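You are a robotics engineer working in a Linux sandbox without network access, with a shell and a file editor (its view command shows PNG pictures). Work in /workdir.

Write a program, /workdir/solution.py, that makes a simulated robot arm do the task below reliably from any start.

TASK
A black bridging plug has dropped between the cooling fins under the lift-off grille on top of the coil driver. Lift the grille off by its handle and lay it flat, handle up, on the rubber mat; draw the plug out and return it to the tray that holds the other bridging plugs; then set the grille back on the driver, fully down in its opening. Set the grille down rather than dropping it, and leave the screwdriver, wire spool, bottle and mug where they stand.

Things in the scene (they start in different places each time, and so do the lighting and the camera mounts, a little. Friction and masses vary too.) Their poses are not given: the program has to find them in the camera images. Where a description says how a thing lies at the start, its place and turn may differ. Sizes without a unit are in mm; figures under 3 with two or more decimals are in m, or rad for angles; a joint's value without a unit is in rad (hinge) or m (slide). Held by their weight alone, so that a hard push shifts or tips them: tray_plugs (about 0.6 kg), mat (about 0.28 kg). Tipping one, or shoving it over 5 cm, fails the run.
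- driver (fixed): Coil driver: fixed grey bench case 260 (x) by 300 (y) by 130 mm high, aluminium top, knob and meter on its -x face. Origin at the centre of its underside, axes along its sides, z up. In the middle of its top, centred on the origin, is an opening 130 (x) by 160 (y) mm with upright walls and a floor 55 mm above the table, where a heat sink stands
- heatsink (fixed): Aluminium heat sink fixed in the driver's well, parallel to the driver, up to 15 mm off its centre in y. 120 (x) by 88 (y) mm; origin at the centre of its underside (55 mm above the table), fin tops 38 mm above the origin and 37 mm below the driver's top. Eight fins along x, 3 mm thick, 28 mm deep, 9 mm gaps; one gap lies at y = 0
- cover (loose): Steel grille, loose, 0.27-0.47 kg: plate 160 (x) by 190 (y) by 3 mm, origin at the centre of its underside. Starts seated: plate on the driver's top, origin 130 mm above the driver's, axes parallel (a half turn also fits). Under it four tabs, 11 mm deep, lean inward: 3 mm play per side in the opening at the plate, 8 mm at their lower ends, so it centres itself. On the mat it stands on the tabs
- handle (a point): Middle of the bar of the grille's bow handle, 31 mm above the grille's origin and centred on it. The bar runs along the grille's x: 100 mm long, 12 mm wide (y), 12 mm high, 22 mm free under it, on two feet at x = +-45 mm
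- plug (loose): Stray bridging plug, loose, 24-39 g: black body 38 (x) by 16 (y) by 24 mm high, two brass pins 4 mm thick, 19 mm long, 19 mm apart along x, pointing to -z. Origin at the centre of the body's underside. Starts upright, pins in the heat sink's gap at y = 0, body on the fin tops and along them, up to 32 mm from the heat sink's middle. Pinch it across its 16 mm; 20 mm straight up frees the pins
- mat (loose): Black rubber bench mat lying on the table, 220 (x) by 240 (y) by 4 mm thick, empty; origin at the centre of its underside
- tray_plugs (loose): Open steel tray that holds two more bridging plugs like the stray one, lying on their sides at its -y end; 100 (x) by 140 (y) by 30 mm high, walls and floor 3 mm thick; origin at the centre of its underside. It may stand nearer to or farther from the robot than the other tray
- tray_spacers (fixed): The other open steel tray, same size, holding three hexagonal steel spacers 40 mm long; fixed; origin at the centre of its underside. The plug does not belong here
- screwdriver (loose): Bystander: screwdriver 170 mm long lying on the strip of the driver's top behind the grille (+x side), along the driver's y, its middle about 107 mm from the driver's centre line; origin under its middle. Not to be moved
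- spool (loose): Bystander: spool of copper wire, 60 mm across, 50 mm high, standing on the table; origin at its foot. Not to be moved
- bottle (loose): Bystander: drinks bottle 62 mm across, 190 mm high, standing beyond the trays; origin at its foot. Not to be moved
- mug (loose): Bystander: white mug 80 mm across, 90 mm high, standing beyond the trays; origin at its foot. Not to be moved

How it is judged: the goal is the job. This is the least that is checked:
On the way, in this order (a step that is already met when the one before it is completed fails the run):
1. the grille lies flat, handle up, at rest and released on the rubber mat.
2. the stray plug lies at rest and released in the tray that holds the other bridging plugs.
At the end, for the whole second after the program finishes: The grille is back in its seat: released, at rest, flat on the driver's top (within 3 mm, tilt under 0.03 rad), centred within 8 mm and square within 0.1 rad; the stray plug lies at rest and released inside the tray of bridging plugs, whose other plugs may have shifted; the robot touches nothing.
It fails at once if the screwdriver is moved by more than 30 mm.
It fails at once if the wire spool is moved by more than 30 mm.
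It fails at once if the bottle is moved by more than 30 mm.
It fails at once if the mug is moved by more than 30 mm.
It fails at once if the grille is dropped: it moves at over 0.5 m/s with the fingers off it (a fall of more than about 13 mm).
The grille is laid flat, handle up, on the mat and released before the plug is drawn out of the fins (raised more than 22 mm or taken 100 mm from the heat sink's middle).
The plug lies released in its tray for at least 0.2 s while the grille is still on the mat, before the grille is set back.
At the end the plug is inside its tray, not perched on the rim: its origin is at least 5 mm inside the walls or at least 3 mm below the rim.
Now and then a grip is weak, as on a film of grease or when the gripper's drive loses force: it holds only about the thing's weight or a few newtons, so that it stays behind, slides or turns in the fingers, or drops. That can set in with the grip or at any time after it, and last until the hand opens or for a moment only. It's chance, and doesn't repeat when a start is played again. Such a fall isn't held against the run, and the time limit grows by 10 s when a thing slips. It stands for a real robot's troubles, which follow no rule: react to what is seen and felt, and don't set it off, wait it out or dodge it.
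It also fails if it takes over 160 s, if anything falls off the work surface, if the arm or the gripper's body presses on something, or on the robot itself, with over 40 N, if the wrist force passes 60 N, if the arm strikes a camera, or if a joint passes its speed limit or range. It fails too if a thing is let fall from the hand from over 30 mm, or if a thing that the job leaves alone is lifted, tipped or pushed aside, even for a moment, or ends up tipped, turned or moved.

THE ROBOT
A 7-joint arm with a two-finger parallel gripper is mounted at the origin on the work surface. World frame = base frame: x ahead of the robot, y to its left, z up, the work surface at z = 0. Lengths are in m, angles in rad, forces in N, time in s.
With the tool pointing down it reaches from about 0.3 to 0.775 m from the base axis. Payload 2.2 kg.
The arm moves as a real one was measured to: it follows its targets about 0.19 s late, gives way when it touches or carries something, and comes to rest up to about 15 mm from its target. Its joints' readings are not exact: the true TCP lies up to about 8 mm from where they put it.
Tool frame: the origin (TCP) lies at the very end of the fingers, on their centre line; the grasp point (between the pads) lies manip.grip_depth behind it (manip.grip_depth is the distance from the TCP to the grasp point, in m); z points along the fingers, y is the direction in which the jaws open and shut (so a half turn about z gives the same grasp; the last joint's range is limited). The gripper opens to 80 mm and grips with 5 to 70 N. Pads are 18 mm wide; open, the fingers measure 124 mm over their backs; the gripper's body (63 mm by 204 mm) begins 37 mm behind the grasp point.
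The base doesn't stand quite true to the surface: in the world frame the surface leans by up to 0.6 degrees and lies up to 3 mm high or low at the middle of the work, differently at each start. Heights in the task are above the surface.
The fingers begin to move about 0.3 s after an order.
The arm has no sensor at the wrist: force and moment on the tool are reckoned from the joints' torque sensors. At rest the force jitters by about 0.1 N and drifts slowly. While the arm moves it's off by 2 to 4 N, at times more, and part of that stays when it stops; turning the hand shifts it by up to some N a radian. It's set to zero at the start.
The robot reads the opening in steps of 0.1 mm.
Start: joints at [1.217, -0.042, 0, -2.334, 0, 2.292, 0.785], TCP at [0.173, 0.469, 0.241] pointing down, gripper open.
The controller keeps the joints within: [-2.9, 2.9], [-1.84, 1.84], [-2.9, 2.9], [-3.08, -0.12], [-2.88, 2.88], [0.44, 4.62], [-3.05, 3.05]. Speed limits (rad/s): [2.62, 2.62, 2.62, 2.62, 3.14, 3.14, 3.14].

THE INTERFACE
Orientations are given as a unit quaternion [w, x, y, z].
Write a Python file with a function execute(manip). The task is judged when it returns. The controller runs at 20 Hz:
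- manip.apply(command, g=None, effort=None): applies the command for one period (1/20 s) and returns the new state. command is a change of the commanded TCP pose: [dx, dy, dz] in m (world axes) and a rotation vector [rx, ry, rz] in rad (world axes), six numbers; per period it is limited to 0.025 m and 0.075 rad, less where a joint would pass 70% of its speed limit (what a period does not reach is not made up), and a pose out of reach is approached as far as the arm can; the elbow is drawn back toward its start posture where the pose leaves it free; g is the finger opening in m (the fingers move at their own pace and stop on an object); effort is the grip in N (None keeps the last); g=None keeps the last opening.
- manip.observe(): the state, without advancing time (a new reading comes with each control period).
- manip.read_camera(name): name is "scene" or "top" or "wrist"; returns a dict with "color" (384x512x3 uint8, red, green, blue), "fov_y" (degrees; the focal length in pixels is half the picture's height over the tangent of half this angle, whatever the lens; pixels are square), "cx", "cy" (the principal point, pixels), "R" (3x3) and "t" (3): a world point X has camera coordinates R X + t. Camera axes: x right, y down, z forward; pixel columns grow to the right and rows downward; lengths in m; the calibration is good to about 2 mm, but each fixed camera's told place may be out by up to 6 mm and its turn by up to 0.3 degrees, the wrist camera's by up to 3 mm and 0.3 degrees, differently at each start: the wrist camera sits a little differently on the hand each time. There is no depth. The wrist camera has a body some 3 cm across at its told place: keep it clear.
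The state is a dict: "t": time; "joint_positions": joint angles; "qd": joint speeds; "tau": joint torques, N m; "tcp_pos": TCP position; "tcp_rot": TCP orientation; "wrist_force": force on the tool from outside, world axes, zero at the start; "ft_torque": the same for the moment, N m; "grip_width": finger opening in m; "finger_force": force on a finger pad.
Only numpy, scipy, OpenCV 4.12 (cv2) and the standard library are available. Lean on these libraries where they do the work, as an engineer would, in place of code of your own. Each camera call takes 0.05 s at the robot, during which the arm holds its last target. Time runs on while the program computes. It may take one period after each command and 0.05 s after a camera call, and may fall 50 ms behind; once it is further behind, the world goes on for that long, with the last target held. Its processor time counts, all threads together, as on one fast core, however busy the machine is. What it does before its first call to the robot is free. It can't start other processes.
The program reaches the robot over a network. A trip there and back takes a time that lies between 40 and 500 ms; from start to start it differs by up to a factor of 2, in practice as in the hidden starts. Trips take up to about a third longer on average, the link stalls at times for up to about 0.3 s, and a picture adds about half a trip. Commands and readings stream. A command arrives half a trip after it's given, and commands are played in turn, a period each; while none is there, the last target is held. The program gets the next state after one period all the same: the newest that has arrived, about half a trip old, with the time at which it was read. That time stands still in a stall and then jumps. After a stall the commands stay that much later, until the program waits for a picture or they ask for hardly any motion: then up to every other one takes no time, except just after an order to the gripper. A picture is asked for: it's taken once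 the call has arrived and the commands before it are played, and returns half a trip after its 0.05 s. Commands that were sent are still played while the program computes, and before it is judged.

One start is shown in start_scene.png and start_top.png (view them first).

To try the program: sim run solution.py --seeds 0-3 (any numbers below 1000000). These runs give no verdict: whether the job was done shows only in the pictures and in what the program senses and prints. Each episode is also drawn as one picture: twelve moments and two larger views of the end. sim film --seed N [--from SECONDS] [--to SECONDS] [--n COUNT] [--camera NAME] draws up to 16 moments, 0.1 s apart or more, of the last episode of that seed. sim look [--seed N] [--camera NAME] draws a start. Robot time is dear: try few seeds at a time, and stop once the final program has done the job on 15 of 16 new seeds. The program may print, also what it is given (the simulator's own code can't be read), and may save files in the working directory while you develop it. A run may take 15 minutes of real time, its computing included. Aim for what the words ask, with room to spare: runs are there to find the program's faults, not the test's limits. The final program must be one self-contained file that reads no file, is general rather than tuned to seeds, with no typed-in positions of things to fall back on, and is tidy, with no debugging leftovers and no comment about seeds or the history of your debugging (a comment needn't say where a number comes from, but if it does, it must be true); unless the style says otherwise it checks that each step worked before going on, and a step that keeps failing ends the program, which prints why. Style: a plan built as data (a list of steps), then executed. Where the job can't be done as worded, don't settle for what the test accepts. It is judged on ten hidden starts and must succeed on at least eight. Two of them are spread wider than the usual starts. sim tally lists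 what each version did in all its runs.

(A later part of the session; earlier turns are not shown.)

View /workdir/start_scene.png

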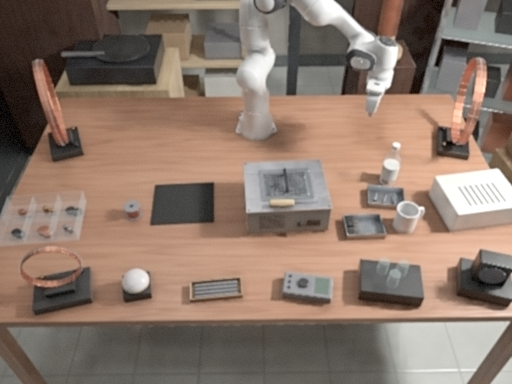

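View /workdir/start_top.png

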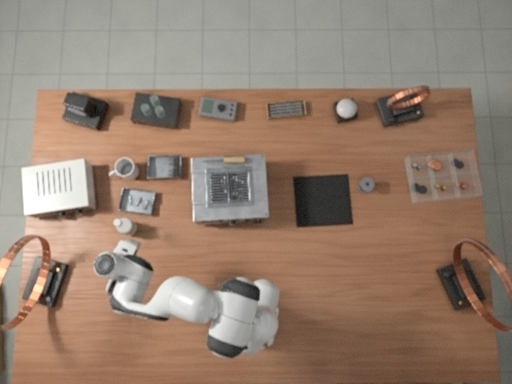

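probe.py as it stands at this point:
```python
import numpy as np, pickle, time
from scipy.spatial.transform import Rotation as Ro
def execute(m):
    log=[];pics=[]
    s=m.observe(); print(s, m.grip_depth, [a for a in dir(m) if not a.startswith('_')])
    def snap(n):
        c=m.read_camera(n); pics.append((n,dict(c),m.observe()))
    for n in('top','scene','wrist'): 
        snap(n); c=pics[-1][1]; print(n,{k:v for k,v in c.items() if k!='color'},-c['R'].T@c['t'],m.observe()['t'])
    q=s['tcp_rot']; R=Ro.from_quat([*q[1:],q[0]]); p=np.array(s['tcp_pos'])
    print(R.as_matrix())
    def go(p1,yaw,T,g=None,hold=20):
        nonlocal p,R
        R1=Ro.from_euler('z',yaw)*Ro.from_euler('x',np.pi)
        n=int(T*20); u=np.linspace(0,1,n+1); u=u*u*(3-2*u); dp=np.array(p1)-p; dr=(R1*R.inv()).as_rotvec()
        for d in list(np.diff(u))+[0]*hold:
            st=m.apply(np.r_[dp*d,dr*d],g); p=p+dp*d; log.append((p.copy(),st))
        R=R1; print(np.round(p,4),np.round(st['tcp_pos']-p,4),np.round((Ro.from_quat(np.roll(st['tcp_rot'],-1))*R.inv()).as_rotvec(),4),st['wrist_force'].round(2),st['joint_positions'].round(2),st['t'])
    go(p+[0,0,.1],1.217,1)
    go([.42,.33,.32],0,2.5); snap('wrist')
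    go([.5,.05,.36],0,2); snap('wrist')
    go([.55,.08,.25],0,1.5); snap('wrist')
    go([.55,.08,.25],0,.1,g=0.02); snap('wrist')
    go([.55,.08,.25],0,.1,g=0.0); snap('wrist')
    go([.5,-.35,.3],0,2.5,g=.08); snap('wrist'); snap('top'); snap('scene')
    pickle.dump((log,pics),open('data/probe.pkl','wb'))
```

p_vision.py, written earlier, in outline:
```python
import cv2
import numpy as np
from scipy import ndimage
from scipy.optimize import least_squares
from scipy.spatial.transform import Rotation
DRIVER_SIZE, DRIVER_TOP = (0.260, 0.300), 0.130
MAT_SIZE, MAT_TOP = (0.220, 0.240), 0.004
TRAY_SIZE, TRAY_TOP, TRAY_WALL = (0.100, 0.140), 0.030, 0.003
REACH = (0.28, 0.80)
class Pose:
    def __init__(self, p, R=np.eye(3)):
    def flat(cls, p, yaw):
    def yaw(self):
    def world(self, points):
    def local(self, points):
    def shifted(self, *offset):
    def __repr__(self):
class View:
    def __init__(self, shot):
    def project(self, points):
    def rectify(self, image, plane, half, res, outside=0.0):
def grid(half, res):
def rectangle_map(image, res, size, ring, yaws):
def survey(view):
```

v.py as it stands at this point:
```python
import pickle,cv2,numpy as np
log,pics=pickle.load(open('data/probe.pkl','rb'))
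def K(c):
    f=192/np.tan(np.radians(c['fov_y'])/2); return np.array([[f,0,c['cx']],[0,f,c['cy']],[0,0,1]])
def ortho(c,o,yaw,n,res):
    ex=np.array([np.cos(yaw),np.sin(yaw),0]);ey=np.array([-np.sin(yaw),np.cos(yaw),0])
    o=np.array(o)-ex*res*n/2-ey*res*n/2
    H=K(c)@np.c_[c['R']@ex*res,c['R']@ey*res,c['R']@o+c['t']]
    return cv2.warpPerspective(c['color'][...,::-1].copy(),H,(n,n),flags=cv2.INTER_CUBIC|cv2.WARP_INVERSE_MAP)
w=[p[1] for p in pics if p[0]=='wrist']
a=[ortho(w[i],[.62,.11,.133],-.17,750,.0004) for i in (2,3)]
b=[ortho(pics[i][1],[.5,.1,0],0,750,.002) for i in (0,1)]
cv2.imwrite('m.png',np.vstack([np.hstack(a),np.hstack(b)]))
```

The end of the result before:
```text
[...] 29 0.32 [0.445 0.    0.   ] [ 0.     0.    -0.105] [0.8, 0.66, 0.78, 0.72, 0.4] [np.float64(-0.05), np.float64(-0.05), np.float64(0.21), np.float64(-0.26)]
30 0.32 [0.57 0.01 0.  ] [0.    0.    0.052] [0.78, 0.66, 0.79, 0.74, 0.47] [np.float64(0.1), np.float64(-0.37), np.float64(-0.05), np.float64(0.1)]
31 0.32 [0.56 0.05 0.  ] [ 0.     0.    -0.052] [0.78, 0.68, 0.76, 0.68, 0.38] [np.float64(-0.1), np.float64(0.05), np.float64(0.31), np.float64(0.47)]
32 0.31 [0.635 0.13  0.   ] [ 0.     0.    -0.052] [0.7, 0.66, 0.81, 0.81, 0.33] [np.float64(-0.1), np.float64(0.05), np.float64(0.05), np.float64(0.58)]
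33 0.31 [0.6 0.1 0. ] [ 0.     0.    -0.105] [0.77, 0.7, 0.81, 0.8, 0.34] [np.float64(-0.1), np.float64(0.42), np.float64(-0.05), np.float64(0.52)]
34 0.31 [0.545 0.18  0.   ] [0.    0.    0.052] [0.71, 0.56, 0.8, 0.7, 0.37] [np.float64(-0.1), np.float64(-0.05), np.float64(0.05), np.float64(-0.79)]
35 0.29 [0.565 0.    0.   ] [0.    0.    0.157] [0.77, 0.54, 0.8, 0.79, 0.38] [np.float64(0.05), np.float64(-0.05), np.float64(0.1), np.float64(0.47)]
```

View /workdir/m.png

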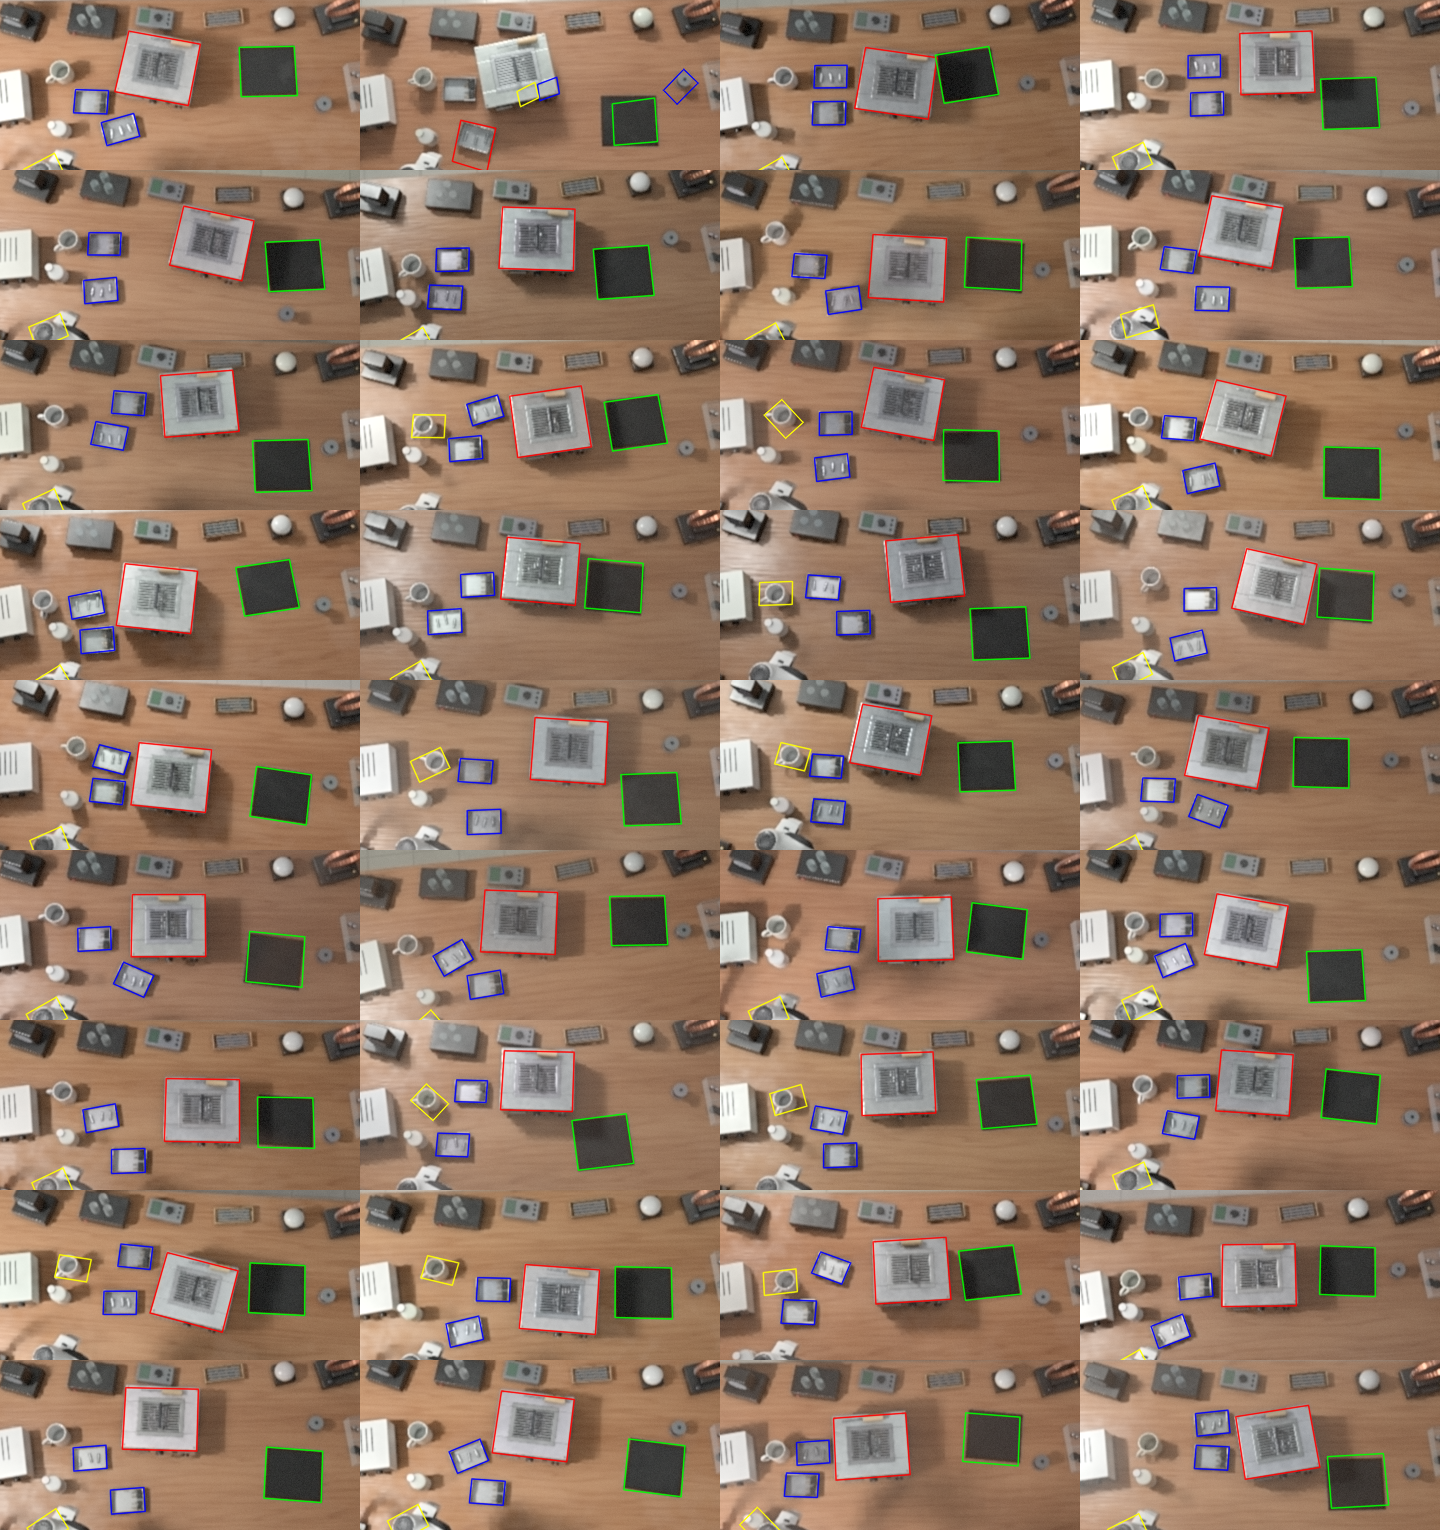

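```bash
cd /workdir; cat > p_arm.py <<'E'
from collections import deque
PERIOD = 0.05
DOWN = np.diag([1.0, -1.0, -1.0])

def hand_at(p, yaw):
    return Pose(p, Pose.flat(p, yaw).R @ DOWN)

def difference(a, b):
    return np.r_[a.p - b.p, Rotation.from_matrix(a.R @ b.R.T).as_rotvec()]

def displaced(pose, twist):
    return Pose(pose.p + twist[:3], Rotation.from_rotvec(twist[3:]).as_matrix() @ pose.R)

class Arm:
    def __init__(self, manip):
        self.manip = manip
        self.state = manip.observe()
        self.goal = self.pose
        self.trims = deque(maxlen=14)
        self.forces = deque(maxlen=6)
    @property
    def pose(self):
        return Pose(self.state["tcp_pos"], Rotation.from_quat(self.state["tcp_rot"], scalar_first=True).as_matrix())
    def tick(self, step=np.zeros(6), trim=np.zeros(6), **grip):
        self.goal = displaced(self.goal, step)
        correction = 0.25 * trim * (difference(self.goal, self.pose) - sum(self.trims))
        self.trims.append(correction)
        self.state = self.manip.apply(step + correction, **grip)
        self.forces.append(self.state["wrist_force"])
    def move(self, goal, speed=0.3, trim=np.zeros(6), **grip):
        twist = difference(goal, self.goal)
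        T = max(0.3,1.5*np.linalg.norm(twist[:3]) / speed, 1.5*np.linalg.norm(twist[3:]) / 1.0, np.sqrt(6*np.linalg.norm(twist[:3])/0.8))
        u = np.linspace(0, 1, int(T / PERIOD) + 2)
        for d in np.diff(u * u * (3 - 2 * u)):
            self.tick(twist * d, trim, **grip)
    def wait(self, T, trim=np.zeros(6), **grip):
        for _ in range(round(T / PERIOD)):
            self.tick(trim=trim, **grip)
E
cat > rec.py <<'E'
import pickle,glob,traceback
class Rec:
    def __init__(s,m): s.m=m; s.grip_depth=m.grip_depth; s.log=[]; s.pics=[]; s.arm=None
    def observe(s): return s.m.observe()
    def apply(s,c,g=None,effort=None):
        st=s.m.apply(c,g,effort); s.log.append((np.array(c),g,effort,dict(st),s.arm.goal.p.copy(),s.arm.goal.R.copy())); return st
    def read_camera(s,n):
        c=s.m.read_camera(n); s.pics.append((n,dict(c),dict(s.m.observe()))); return c
    def save(s):
        f='data/run%03d.pkl'%len(glob.glob('data/run*.pkl')); pickle.dump((s.log,s.pics),open(f,'wb')); print(f)
E
cat p_vision.py p_arm.py rec.py > probe.py; cat >> probe.py <<'E'
def execute(m):
    m=Rec(m); a=Arm(m); m.arm=a
    ALL=np.ones(6); LAT=np.array([1,1,0,1,1,1.])
    def go(p,yaw,snap=True,speed=.3,T=1.5,**k):
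        a.move(hand_at(p,yaw),speed,**k); a.wait(.7); a.wait(T,ALL)
        print(round(a.state['t'],1),p,difference(a.pose,a.goal).round(4),a.state['wrist_force'].round(1))
        if snap: m.read_camera('wrist')
    def vert(z,v,T=1.):
        a.move(Pose([*a.goal.p[:2],z],a.goal.R),v,LAT); a.wait(T,LAT)
        print(round(a.state['t'],1),'vert',z,difference(a.pose,a.goal).round(4),a.state['wrist_force'].round(1))
    x,y,w=.6193,.1355,-.17
    vert(.32,.2,0)
    go([x+.04,y,.36],w,T=0.3)
    go([x,y,.25],w+1.57)
    go([x,y,.25],w)
    go([x,y,.19],w,g=.04)
    vert(.150,.06)
    m.read_camera('wrist')
    a.wait(1.5,g=0,effort=60); print(a.state)
    vert(.18,.05); m.read_camera('wrist')
    go([.64,-.33,.18],0,False)
    vert(.06,.15)
    f=np.mean(a.forces,0)[2]
    for i in range(80):
        a.tick(np.array([0,0,-.0006,0,0,0]),LAT)
        if a.state['wrist_force'][2]-f>9: break
    a.wait(1); print(a.state,a.goal)
    a.wait(1.2,g=.05)
    vert(.135,.15); m.read_camera('wrist')
    vert(.3,.3,.5); m.read_camera('wrist'); m.read_camera('top'); m.read_camera('scene')
    go([x+.02,y,.28],w,T=.3)
    go([x,y,.19],w)
    m.save()
E
sim run probe.py --seeds 0
```

```text
seed 0: ran (56.8 s, 0.05 s of it while the program computed)
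  peaks (forces smoothed over 0.04 s; joint_speed as a share of its limit): {'wrist_N': 13.11, 'joint_speed': 0.31}
  printed:
    0.6 vert 0.32 [ 0.0001  0.0003 -0.0797  0.0009 -0.0003 -0.    ] [-0.5 -0.7 -0.8]
    4.5 [0.6593, 0.1355, 0.36] [-0.002  -0.0013 -0.0042 -0.0087 -0.0102  0.0131] [ 2.9 -5.  -0.2]
    10.0 [0.6193, 0.1355, 0.25] [-0.0006  0.0025 -0.      0.0044  0.0011  0.0019] [-1.9 -1.7  0.3]
    15.4 [0.6193, 0.1355, 0.25] [-0.0023 -0.0009  0.0015 -0.0072  0.0018  0.0017] [ 2.2 -5.5 -1. ]
    19.1 [0.6193, 0.1355, 0.19] [ 0.0044  0.0017 -0.0022  0.0054  0.0034 -0.0017] [ 4.  -5.1 -1. ]
    22.0 vert 0.15 [-0.005  -0.0004  0.0042  0.0054  0.0016 -0.0026] [ 3.6 -2.8 -0.4]
    {'t': 24.4417, 'joint_positions': array([ 0.23983444,  0.44683432, -0.02630002, -1.89630551,  0.01908883,
            2.34675405,  1.15884195]), 'qd': array([ 7.91549937e-04, -1.27376831e-03, -9.98070145e-04, -1.43235743e-03,
            8.44755110e-04,  4.29699345e-05,  3.99455700e-04]), 'tau': array([  2.72208116, -41.35473421,   4.73547312,  20.9043805 ,
             0.14319601,   2.38074468,   0.07278213]), 'tcp_pos': array([0.61773133, 0.13539759, 0.15466533]), 'tcp_rot': array([-0.00164945,  0.99635947, -0.08522232,  0.00149768]), 'wrist_force': array([ 3.3279804 , -4.59945698, -0.54448825]), 'ft_torque': array([-0.84887273, -0.55839932, -0.25288188]), 'finger_force': 59.99959409236908, 'grip_width': 0.011433}
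    26.4 vert 0.18 [ 0.006   0.0017 -0.0091  0.0025 -0.0081  0.0005] [ 1.6 -4.9 -4.4]
    31.8 [0.64, -0.33, 0.18] [ 0.0008  0.0002 -0.0001 -0.0001 -0.0001 -0.0033] [ 2.3 -3.3 -2.6]
    34.1 vert 0.06 [-0.0007  0.0009  0.0009  0.0092  0.0048  0.0016] [ 2.1 -2.6 -3.5]
    {'t': 39.075, 'joint_positions': array([-0.45533584,  0.89524796, -0.02464756, -1.45226852,  0.02506365,
            2.34713336,  0.29655415]), 'qd': array([-9.57329657e-04, -3.07611564e-04,  2.41301973e-03, -2.65893047e-04,
           -1.19752458e-04,  1.16742777e-05,  1.59532483e-03]), 'tau': array([  0.30284883, -43.13591721,   2.76444053,  17.76309809,
            -0.2023225 ,   1.62546277,   0.08525284]), 'tcp_pos': array([ 0.6382772 , -0.32855434,  0.0368037 ]), 'tcp_rot': array([ 5.84595083e-04,  9.99999736e-01,  2.63847226e-04, -3.41366830e-04]), 'wrist_force': array([-2.61750568, -0.84974358, 10.99931572]), 'ft_torque': array([-0.13564039,  0.80366415, -0.22172258]), 'finger_force': 60.047961473464966, 'grip_width': 0.011433} [ 0.64  -0.33   0.012] [3.142 0.    0.   ]
    42.5 vert 0.135 [ 0.0017 -0.0014  0.0018  0.0018 -0.0017 -0.0015] [ 3.4 -3.5  0.3]
    44.9 vert 0.3 [-0.0039  0.0023 -0.0219  0.0042 -0.0003  0.0019] [ 3.6 -4.1 -0.3]
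    50.6 [0.6393, 0.1355, 0.28] [-0.0102 -0.0017  0.0069  0.0037  0.034   0.0045] [ 3.1 -3.3 -2.1]
    54.4 [0.6193, 0.1355, 0.19] [ 0.0042  0.     -0.0025 -0.0082 -0.0006  0.0031] [ 3.1 -3.7  1.2]
    data/run000.pkl
seed 0 drawn, picture: /workdir/pics/film_2_0.png
1 run
```

```bash
cd /workdir; cat > pl.py <<'E'
import pickle,cv2,numpy as np,sys
from scipy.spatial.transform import Rotation as Ro
def plot(f,t0=0,t1=1e9,out='g.png'):
    log,pics=pickle.load(open(f,'rb'))
    log=[l for l in log if t0<=l[3]['t']<=t1]
    t=np.array([l[3]['t'] for l in log]);P=np.array([l[3]['tcp_pos'] for l in log]);G=np.array([l[4] for l in log])
    E=np.array([(Ro.from_quat(l[3]['tcp_rot'],scalar_first=True)*Ro.from_matrix(l[5]).inv()).as_rotvec() for l in log])
    F=np.array([l[3]['wrist_force'] for l in log]);W=np.array([[l[3]['grip_width']*1e3,l[3]['finger_force']] for l in log])
    rows=[('z mm',np.c_[G[:,2],P[:,2]]*1e3,0,400,50),('err mm',(P-G)*1e3,-12,12,4),('rot mrad',E*1e3,-30,30,10),('F',F,-15,20,5),('grip',W,0,80,20)]
    ims=[]
    for n,Y,lo,hi,st in rows:
        im=np.full((240,1700,3),255,np.uint8);X=(t-t[0])/(t[-1]-t[0])*1699
        for v in np.arange(lo,hi,st):
            y=int(239-(v-lo)/(hi-lo)*239);cv2.line(im,(0,y),(1700,y),(200,200,200) if v else (0,0,0));cv2.putText(im,str(v),(0,y),0,.4,(0,0,0))
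        for s in range(int(t[0])+1,int(t[-1])+1,1 if t[-1]-t[0]<40 else 5):
            x=int((s-t[0])/(t[-1]-t[0])*1699);cv2.line(im,(x,0),(x,240),(220,220,220));cv2.putText(im,str(s),(x,235),0,.4,(0,0,0))
        for k in range(Y.shape[1]): cv2.polylines(im,[np.c_[X,239-(np.clip(Y[:,k],lo,hi)-lo)/(hi-lo)*239].astype(np.int32)],False,[(0,0,255),(0,160,0),(255,0,0)][k],1,cv2.LINE_AA)
        cv2.putText(im,n,(40,15),0,.5,(0,0,0));ims.append(im)
    cv2.imwrite(out,np.vstack(ims))
def mont(f,sc=1,cols=3,out='m.png',sel=None):
    log,pics=pickle.load(open(f,'rb'))
    im=[cv2.putText(cv2.resize(c['color'][...,::-1],None,fx=sc,fy=sc,interpolation=cv2.INTER_CUBIC),'%d %.1f'%(i,s['t']),(5,20),0,.6,(0,255,0)) for i,(n,c,s) in enumerate(pics) if sel is None or i in sel]
    while len(im)%cols: im.append(im[0]*0)
    cv2.imwrite(out,np.vstack([np.hstack(im[i:i+cols]) for i in range(0,len(im),cols)]))
if __name__=='__main__':
    f='data/run%03d.pkl'%int(sys.argv[1]); plot(f,*map(float,sys.argv[2:])); mont(f)
E
python3 pl.py 0
```

View /workdir/m.png

View /workdir/g.png

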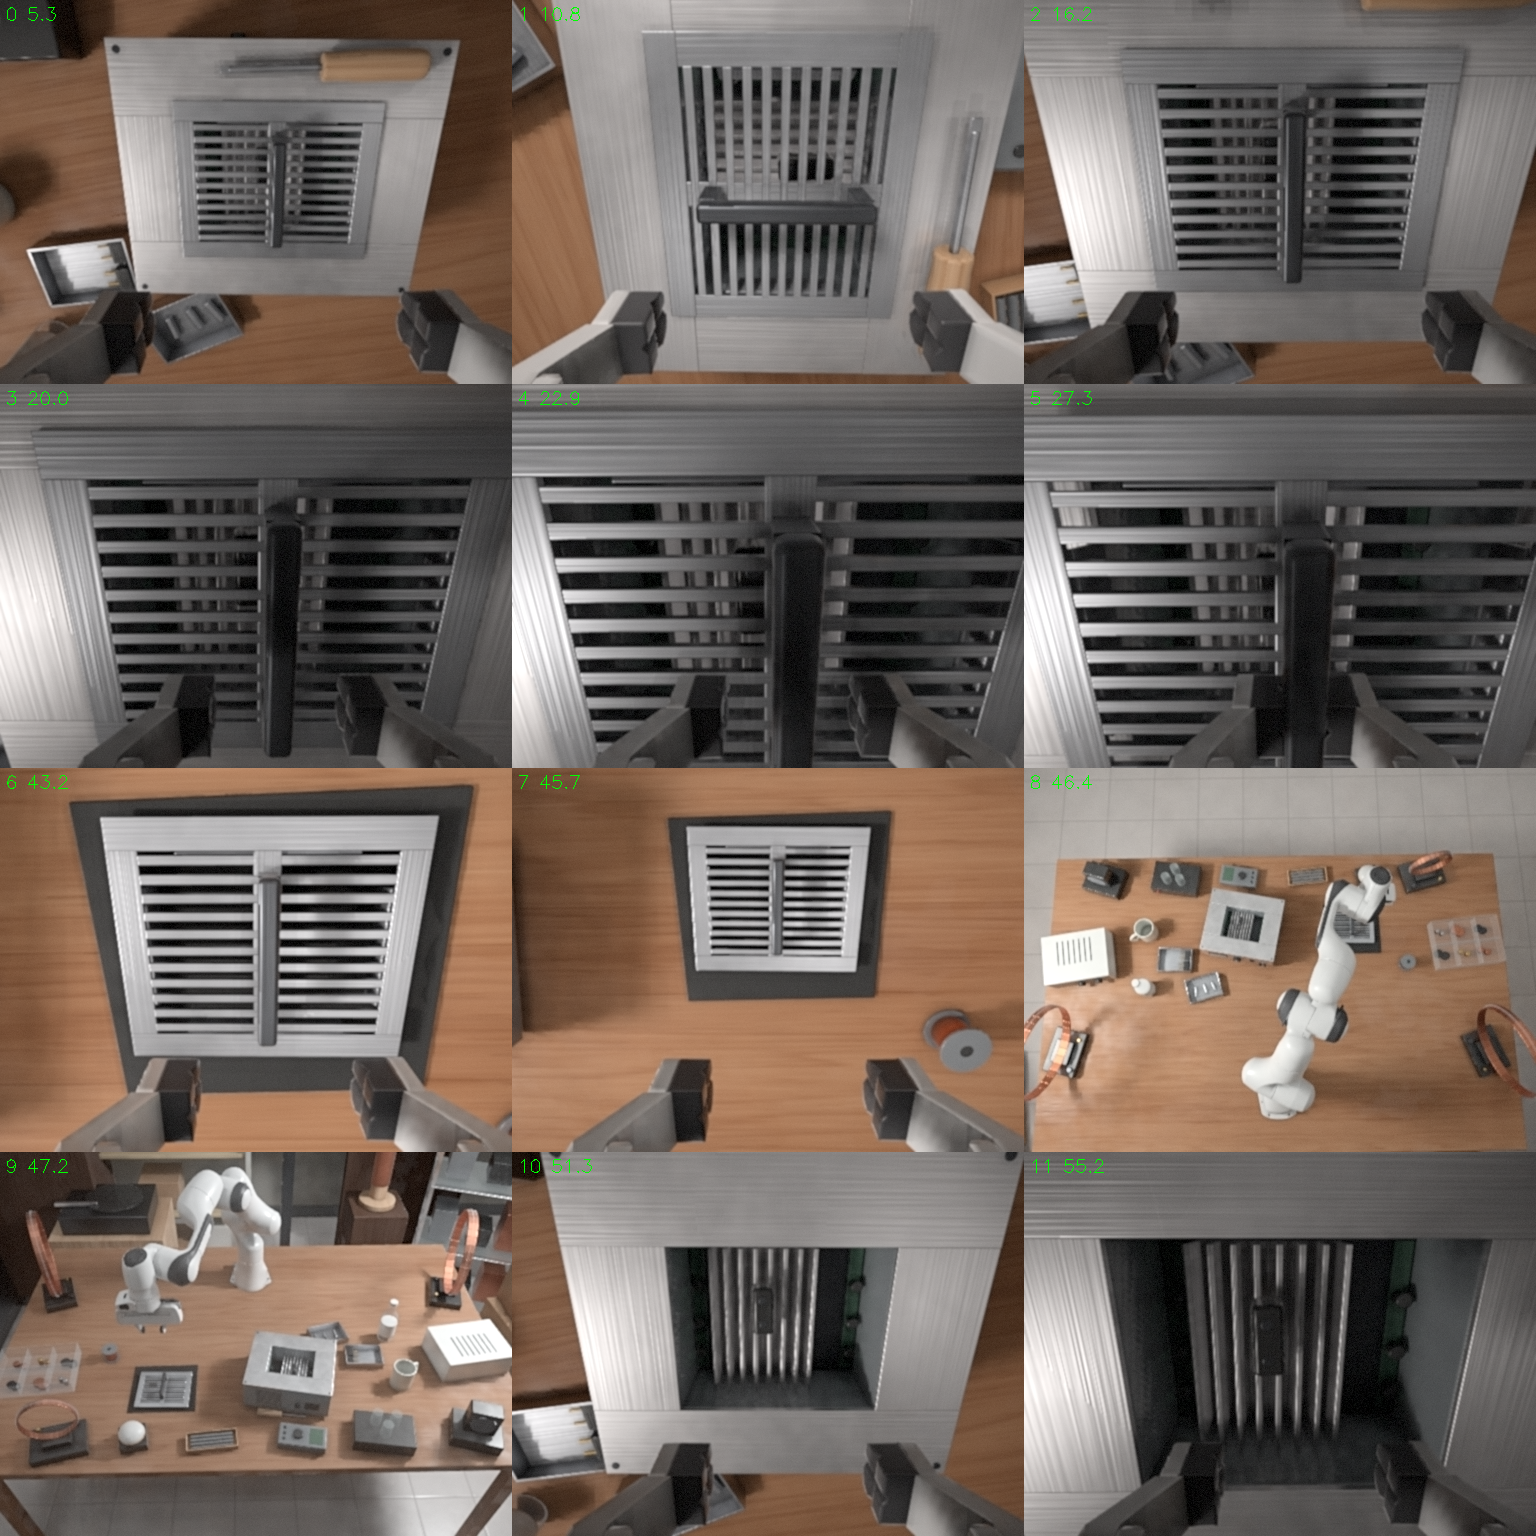

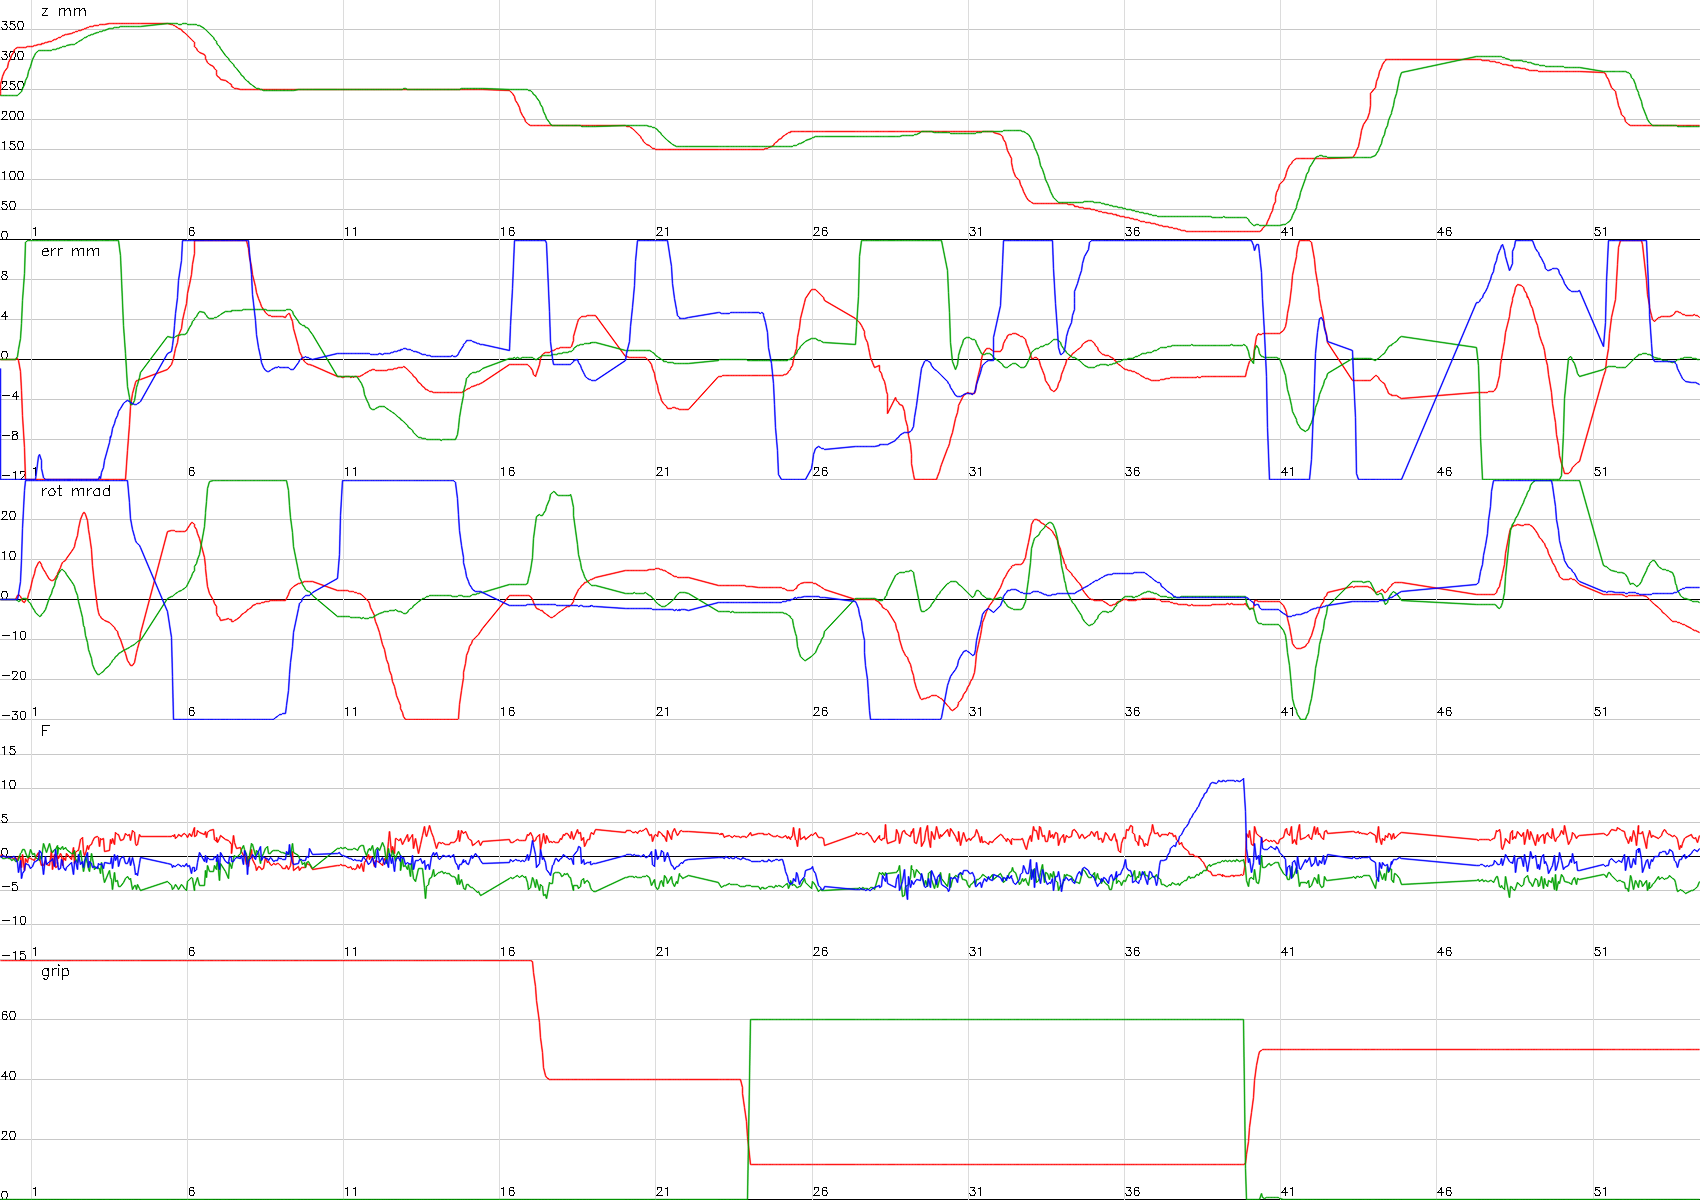

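```bash
cd /workdir; cat > jt.py <<'E'
import pickle,cv2,numpy as np,sys
from scipy.spatial.transform import Rotation as Ro
np.set_printoptions(precision=4,suppress=True,linewidth=170)
DH=[(0,.333,0),(0,0,-1),(0,.316,1),(.0825,0,1),(-.0825,.384,-1),(0,0,1),(.088,0,1)]
def fk(q):
    T=np.eye(4);ax=[];o=[]
    for (a,d,al),t in zip(DH,q):
        A=np.eye(4);A[:3,:3]=Ro.from_euler('XZ',[al*np.pi/2,t]).as_matrix();A[:3,3]=Ro.from_euler('x',al*np.pi/2).apply([a,0,d]);T=T@A;ax.append(T[:3,2]);o.append(T[:3,3])
    return T,np.array(ax),np.array(o)
def load(f):
    log,pics=pickle.load(open(f,'rb'));return log,pics
if __name__=='__main__':
  log,pics=load('data/run%03d.pkl'%int(sys.argv[1]))
  s=pics[0][2];T,_,_=fk(s['joint_positions']);print(T[:3,:3].T@(s['tcp_pos']-T[:3,3]))
  s0=log[0][3];p=s0['tcp_pos'].copy();R=Ro.from_quat(s0['tcp_rot'],scalar_first=True)
  Q=[];E=[];t=[]
  for c,g,e,s,gp,gR in log:
    p=p+c[:3];R=Ro.from_rotvec(c[3:])*R
    _,ax,o=fk(s['joint_positions']);J=np.r_[np.cross(ax,s['tcp_pos']-o).T,ax.T]
    d=np.r_[p-s['tcp_pos'],(R*Ro.from_quat(s['tcp_rot'],scalar_first=True).inv()).as_rotvec()]
    E.append(np.linalg.solve(J[:,[0,1,3,4,5,6]],d));Q.append(s['joint_positions']);t.append(s['t'])
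  E=np.array(E);Q=np.array(Q);t=np.array(t);ims=[];V=np.array([l[3]['qd'] for l in log])
  for k,j in enumerate([0,1,3,4,5,6]):
    im=np.full((240,1700,3),255,np.uint8);X=t/t[-1]*1699
    for v in range(-30,31,10): cv2.line(im,(0,120-v*4),(1700,120-v*4),(200,200,200) if v else (0,0,0))
    for s in range(0,int(t[-1]),5): cv2.putText(im,str(s),(int(s/t[-1]*1699),235),0,.4,(0,0,0))
    for Y,c in((E[:,k]*1e3,(0,0,255)),(V[:,j]*500,(255,0,0))): cv2.polylines(im,[np.c_[X,120-4*np.clip(Y,-29,29)].astype(np.int32)],False,c,1,cv2.LINE_AA)
    cv2.putText(im,'j%d'%(j+1),(5,15),0,.5,(0,0,0));ims.append(im)
  cv2.imwrite('g.png',np.vstack(ims))
E
python3 jt.py 0
```

View /workdir/g.png

```text
[-0.     -0.      0.2192]
```

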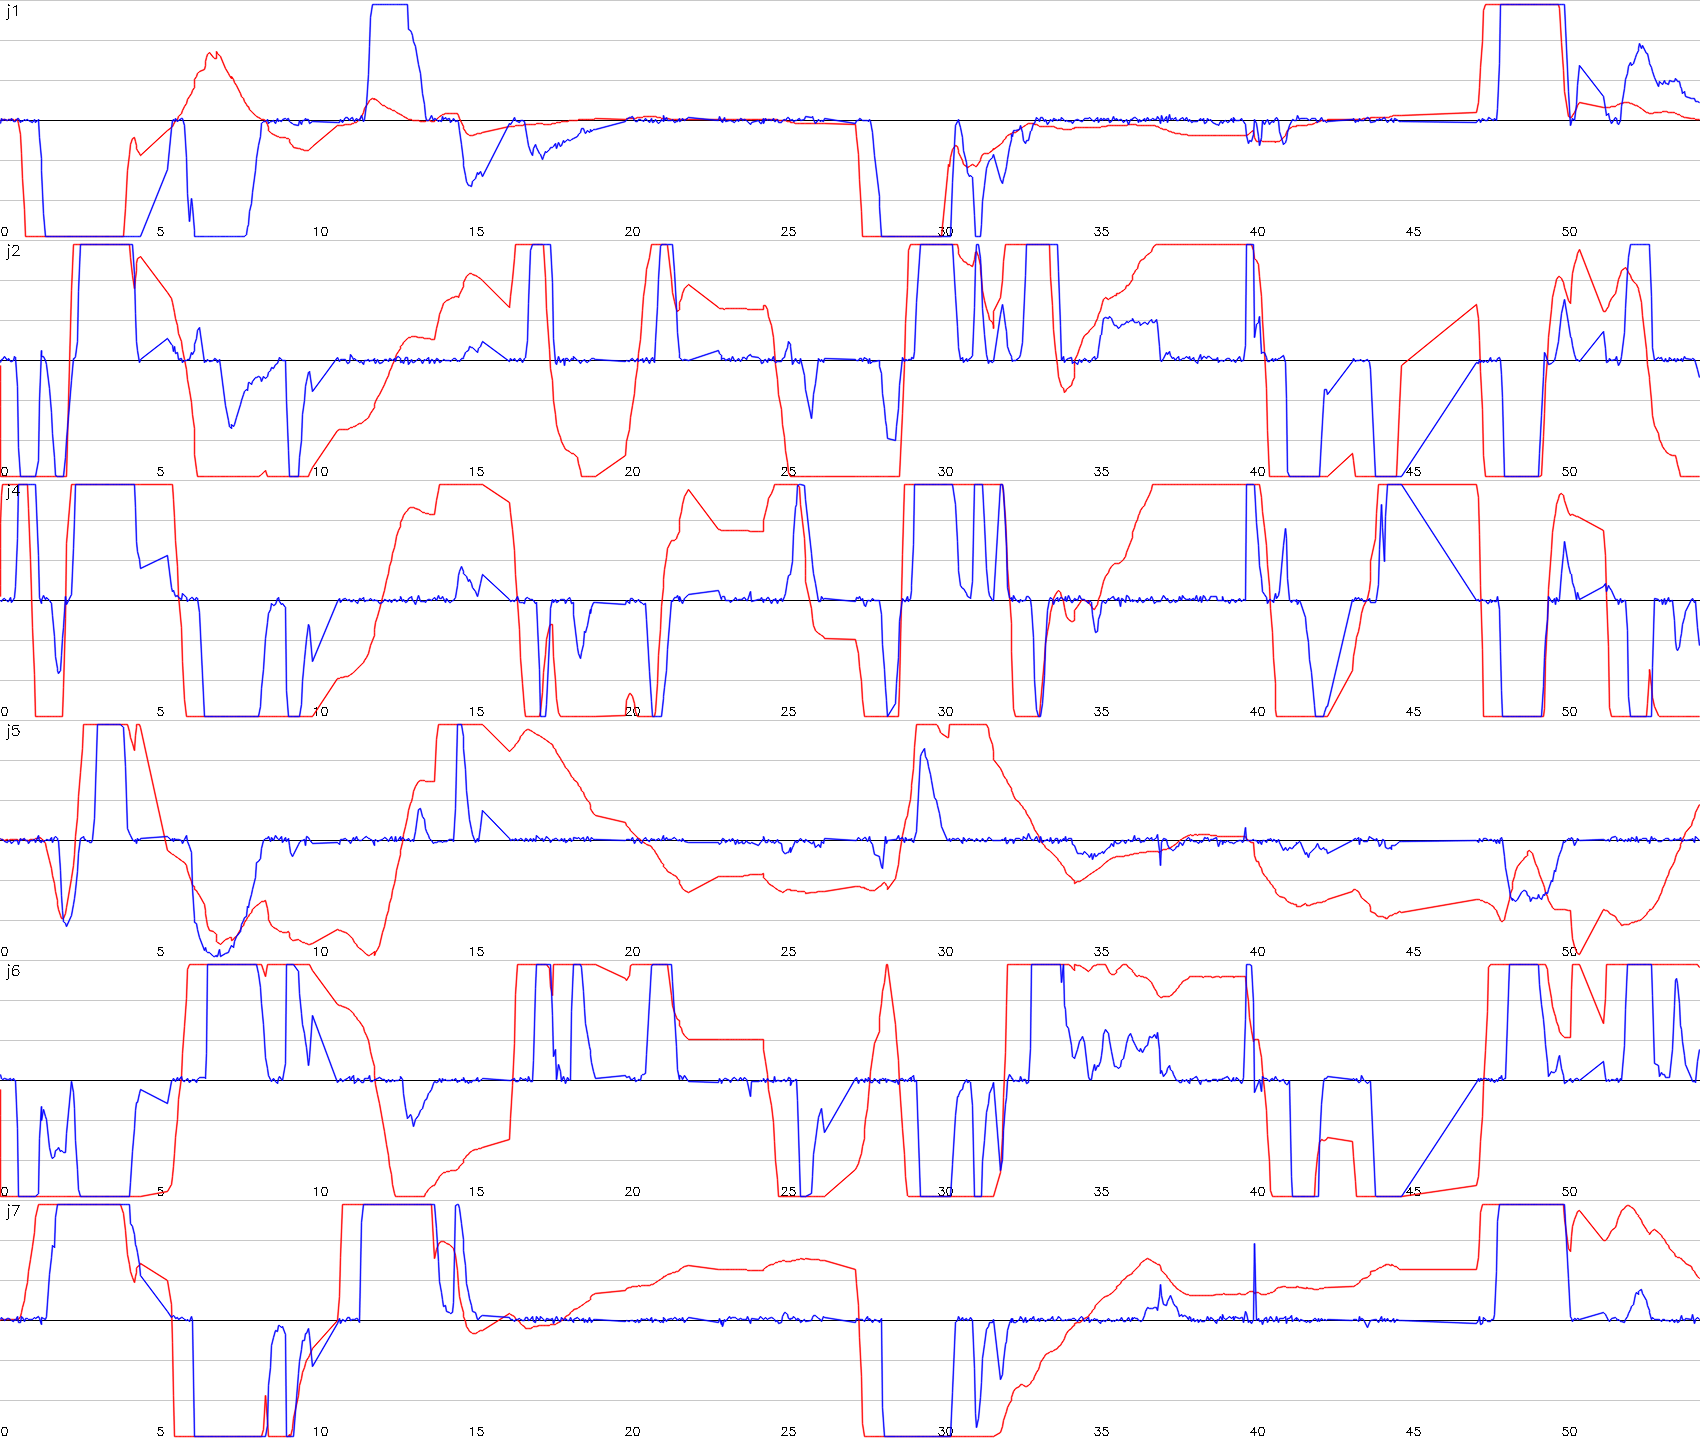

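```bash
cd /workdir; cat > v.py <<'E'
from p_vision import *
import pickle
log,pics=pickle.load(open('data/run000.pkl','rb'))
v=View(pics[6][1])
X=np.array([[.08,.095,0],[.08,-.095,0],[-.08,-.095,0],[-.08,.095,0.]])
uv=np.array([[101,48.5],[438.5,47],[400,287],[135,286.]])
ok,r,t=cv2.solvePnP(X,uv,v.K,None,flags=cv2.SOLVEPNP_IPPE)
P=Pose(v.eye+v.R.T@t.ravel(),v.R.T@cv2.Rodrigues(r)[0]);print(P)
a=v.rectify(v.rgb,P,(.1,.11),.00025)
g=a.mean(2);x,y=grid((.1,.11),.00025)
def peaks(p,c):
    d=ndimage.gaussian_filter1d(p,2,order=1);i=np.where((abs(d)==ndimage.maximum_filter1d(abs(d),9))&(abs(d)>2))[0];print([(round(float(c[k]*1e3),1),int(np.sign(d[k]))) for k in i])
peaks(g[(abs(y[:,0])>.025)&(abs(y[:,0])<.05)].mean(0),x[0]);peaks(g[:,abs(x[0])<.05].mean(1),y[:,0])
w=View(pics[10][1]);b=w.rectify(w.rgb,Pose.flat([.6193,.1355,.117],-.17),(.1,.11),.00025)*1.7
cv2.imwrite('m.png',np.hstack([a,b])[...,::-1])
E
python3 v.py
```

View /workdir/m.png

```text
[ 0.6416 -0.3324  0.0229] [-0.025 -0.028  0.01 ]
[(-81.5, 1), (-62.5, -1), (-59.8, 1), (-53.8, -1), (-48.8, 1), (-42.5, -1), (-37.0, 1), (-31.2, -1), (-25.8, 1), (-19.8, -1), (-14.5, 1), (-8.5, -1), (-5.5, -1), (-2.8, 1), (2.8, -1), (8.2, 1), (14.2, -1), (19.8, 1), (25.2, -1), (28.5, -1), (31.0, 1), (37.0, -1), (42.2, 1), (48.5, -1), (53.8, 1), (58.8, -1), (62.0, 1), (80.0, -1), (84.0, 1), (90.8, 1), (92.5, 1)]
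[(-94.2, 1), (-75.8, -1), (-72.5, -1), (-7.8, -1), (-5.5, 1), (2.8, 1), (4.5, -1), (6.2, 1), (8.8, -1), (76.8, 1), (80.8, -1), (89.5, -1), (96.2, -1), (109.0, 1)]
[ WARN:0@0.350] global loadsave.cpp:1063 imwrite_ Unsupported depth image for selected encoder is fallbacked to CV_8U.
```

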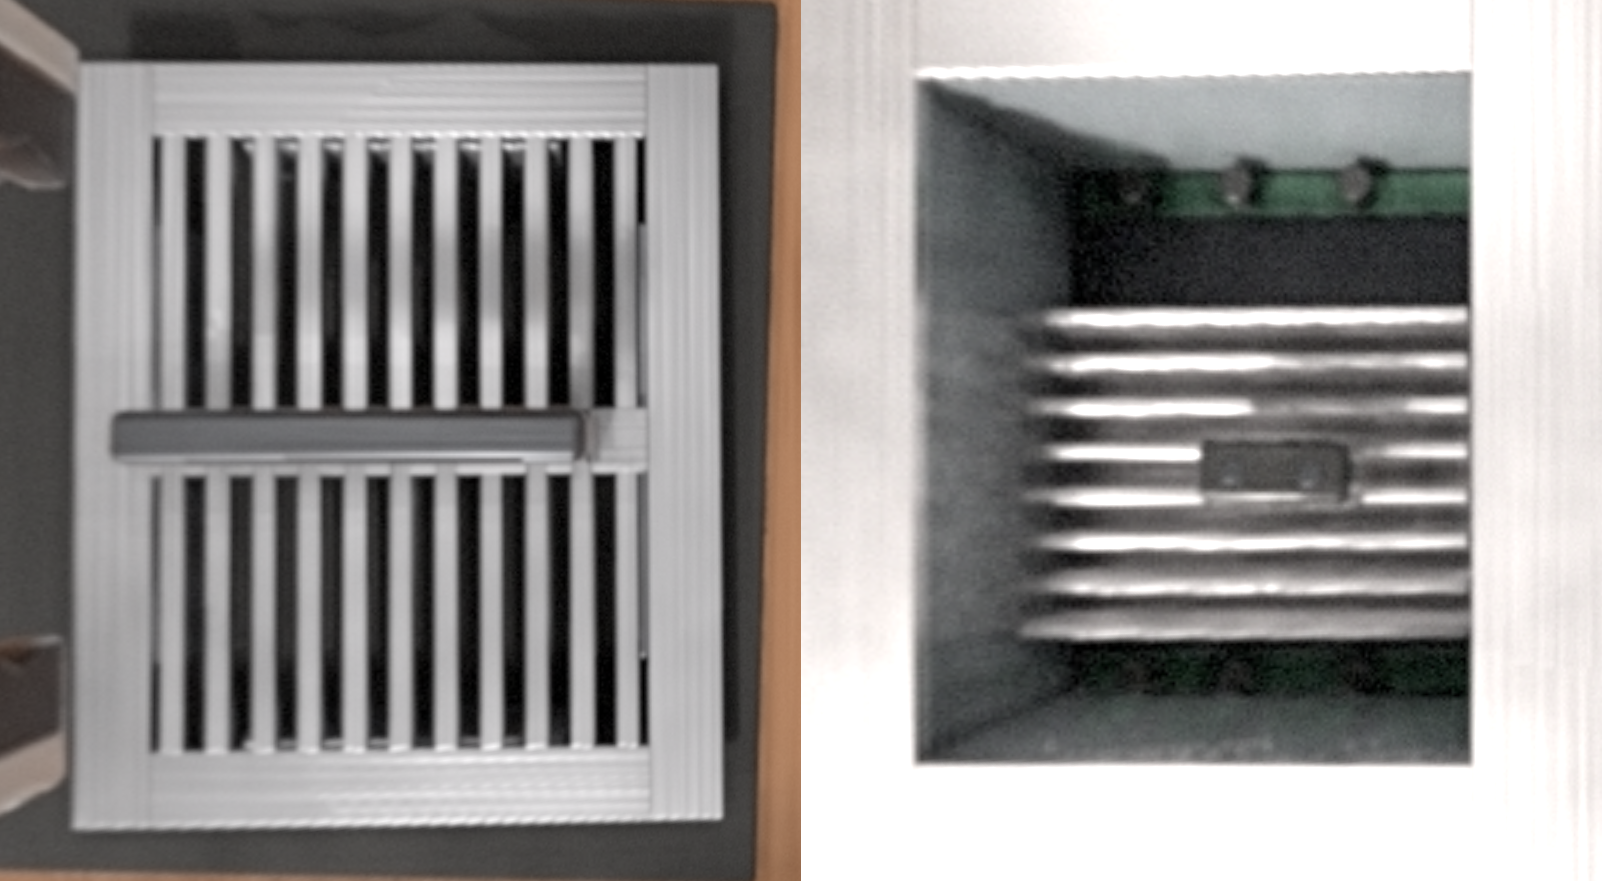

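```bash
cd /workdir; cat > v.py <<'E'
from p_vision import *
import pickle
log,pics=pickle.load(open('data/probe.pkl','rb'))
l2,p2=pickle.load(open('data/run000.pkl','rb'))
def up(a,f): return cv2.resize(a,None,fx=f,fy=f,interpolation=cv2.INTER_CUBIC)
def brass(rgb):
    r,g,b=cv2.split(cv2.GaussianBlur(rgb,(0,0),.7)); return ((g-b)-1.1*(r-g))/(r+g+b+60)*3
v=View(pics[3][1]);w=View(p2[0][1])
print(v.rgb[16:24,180].astype(int),v.rgb[30,205],v.rgb[200,250],w.rgb[65,380])
t=View(pics[0][1]);s=pics[0][2]
H=Pose(s['tcp_pos'],Rotation.from_quat(s['tcp_rot'],scalar_first=True).as_matrix())
a=t.rectify(t.rgb,H.shifted(0,0,-.11),(.15,.15),.0006)[:500,:500]
sc=View(p2[9][1]).rgb[110:210,90:210]
row1=np.hstack([a,cv2.resize(sc,(600,500),interpolation=cv2.INTER_CUBIC),np.zeros((500,436,3))])
row2=np.hstack([v.rgb,cv2.merge([128+brass(v.rgb)*800]*3),cv2.merge([128+brass(w.rgb)*800]*3)])
cv2.imwrite('m.png',np.clip(np.vstack([row1,row2])[...,::-1],0,255).astype(np.uint8))
E
python3 v.py
```

View /workdir/m.png

```text
[[119 107  91]
 [131 115  90]
 [149 130 101]
 [151 131 102]
 [136 119  94]
 [125 112  94]
 [123 114 104]
 [119 113 108]] [70. 69. 68.] [70. 70. 72.] [137. 106.  80.]
```

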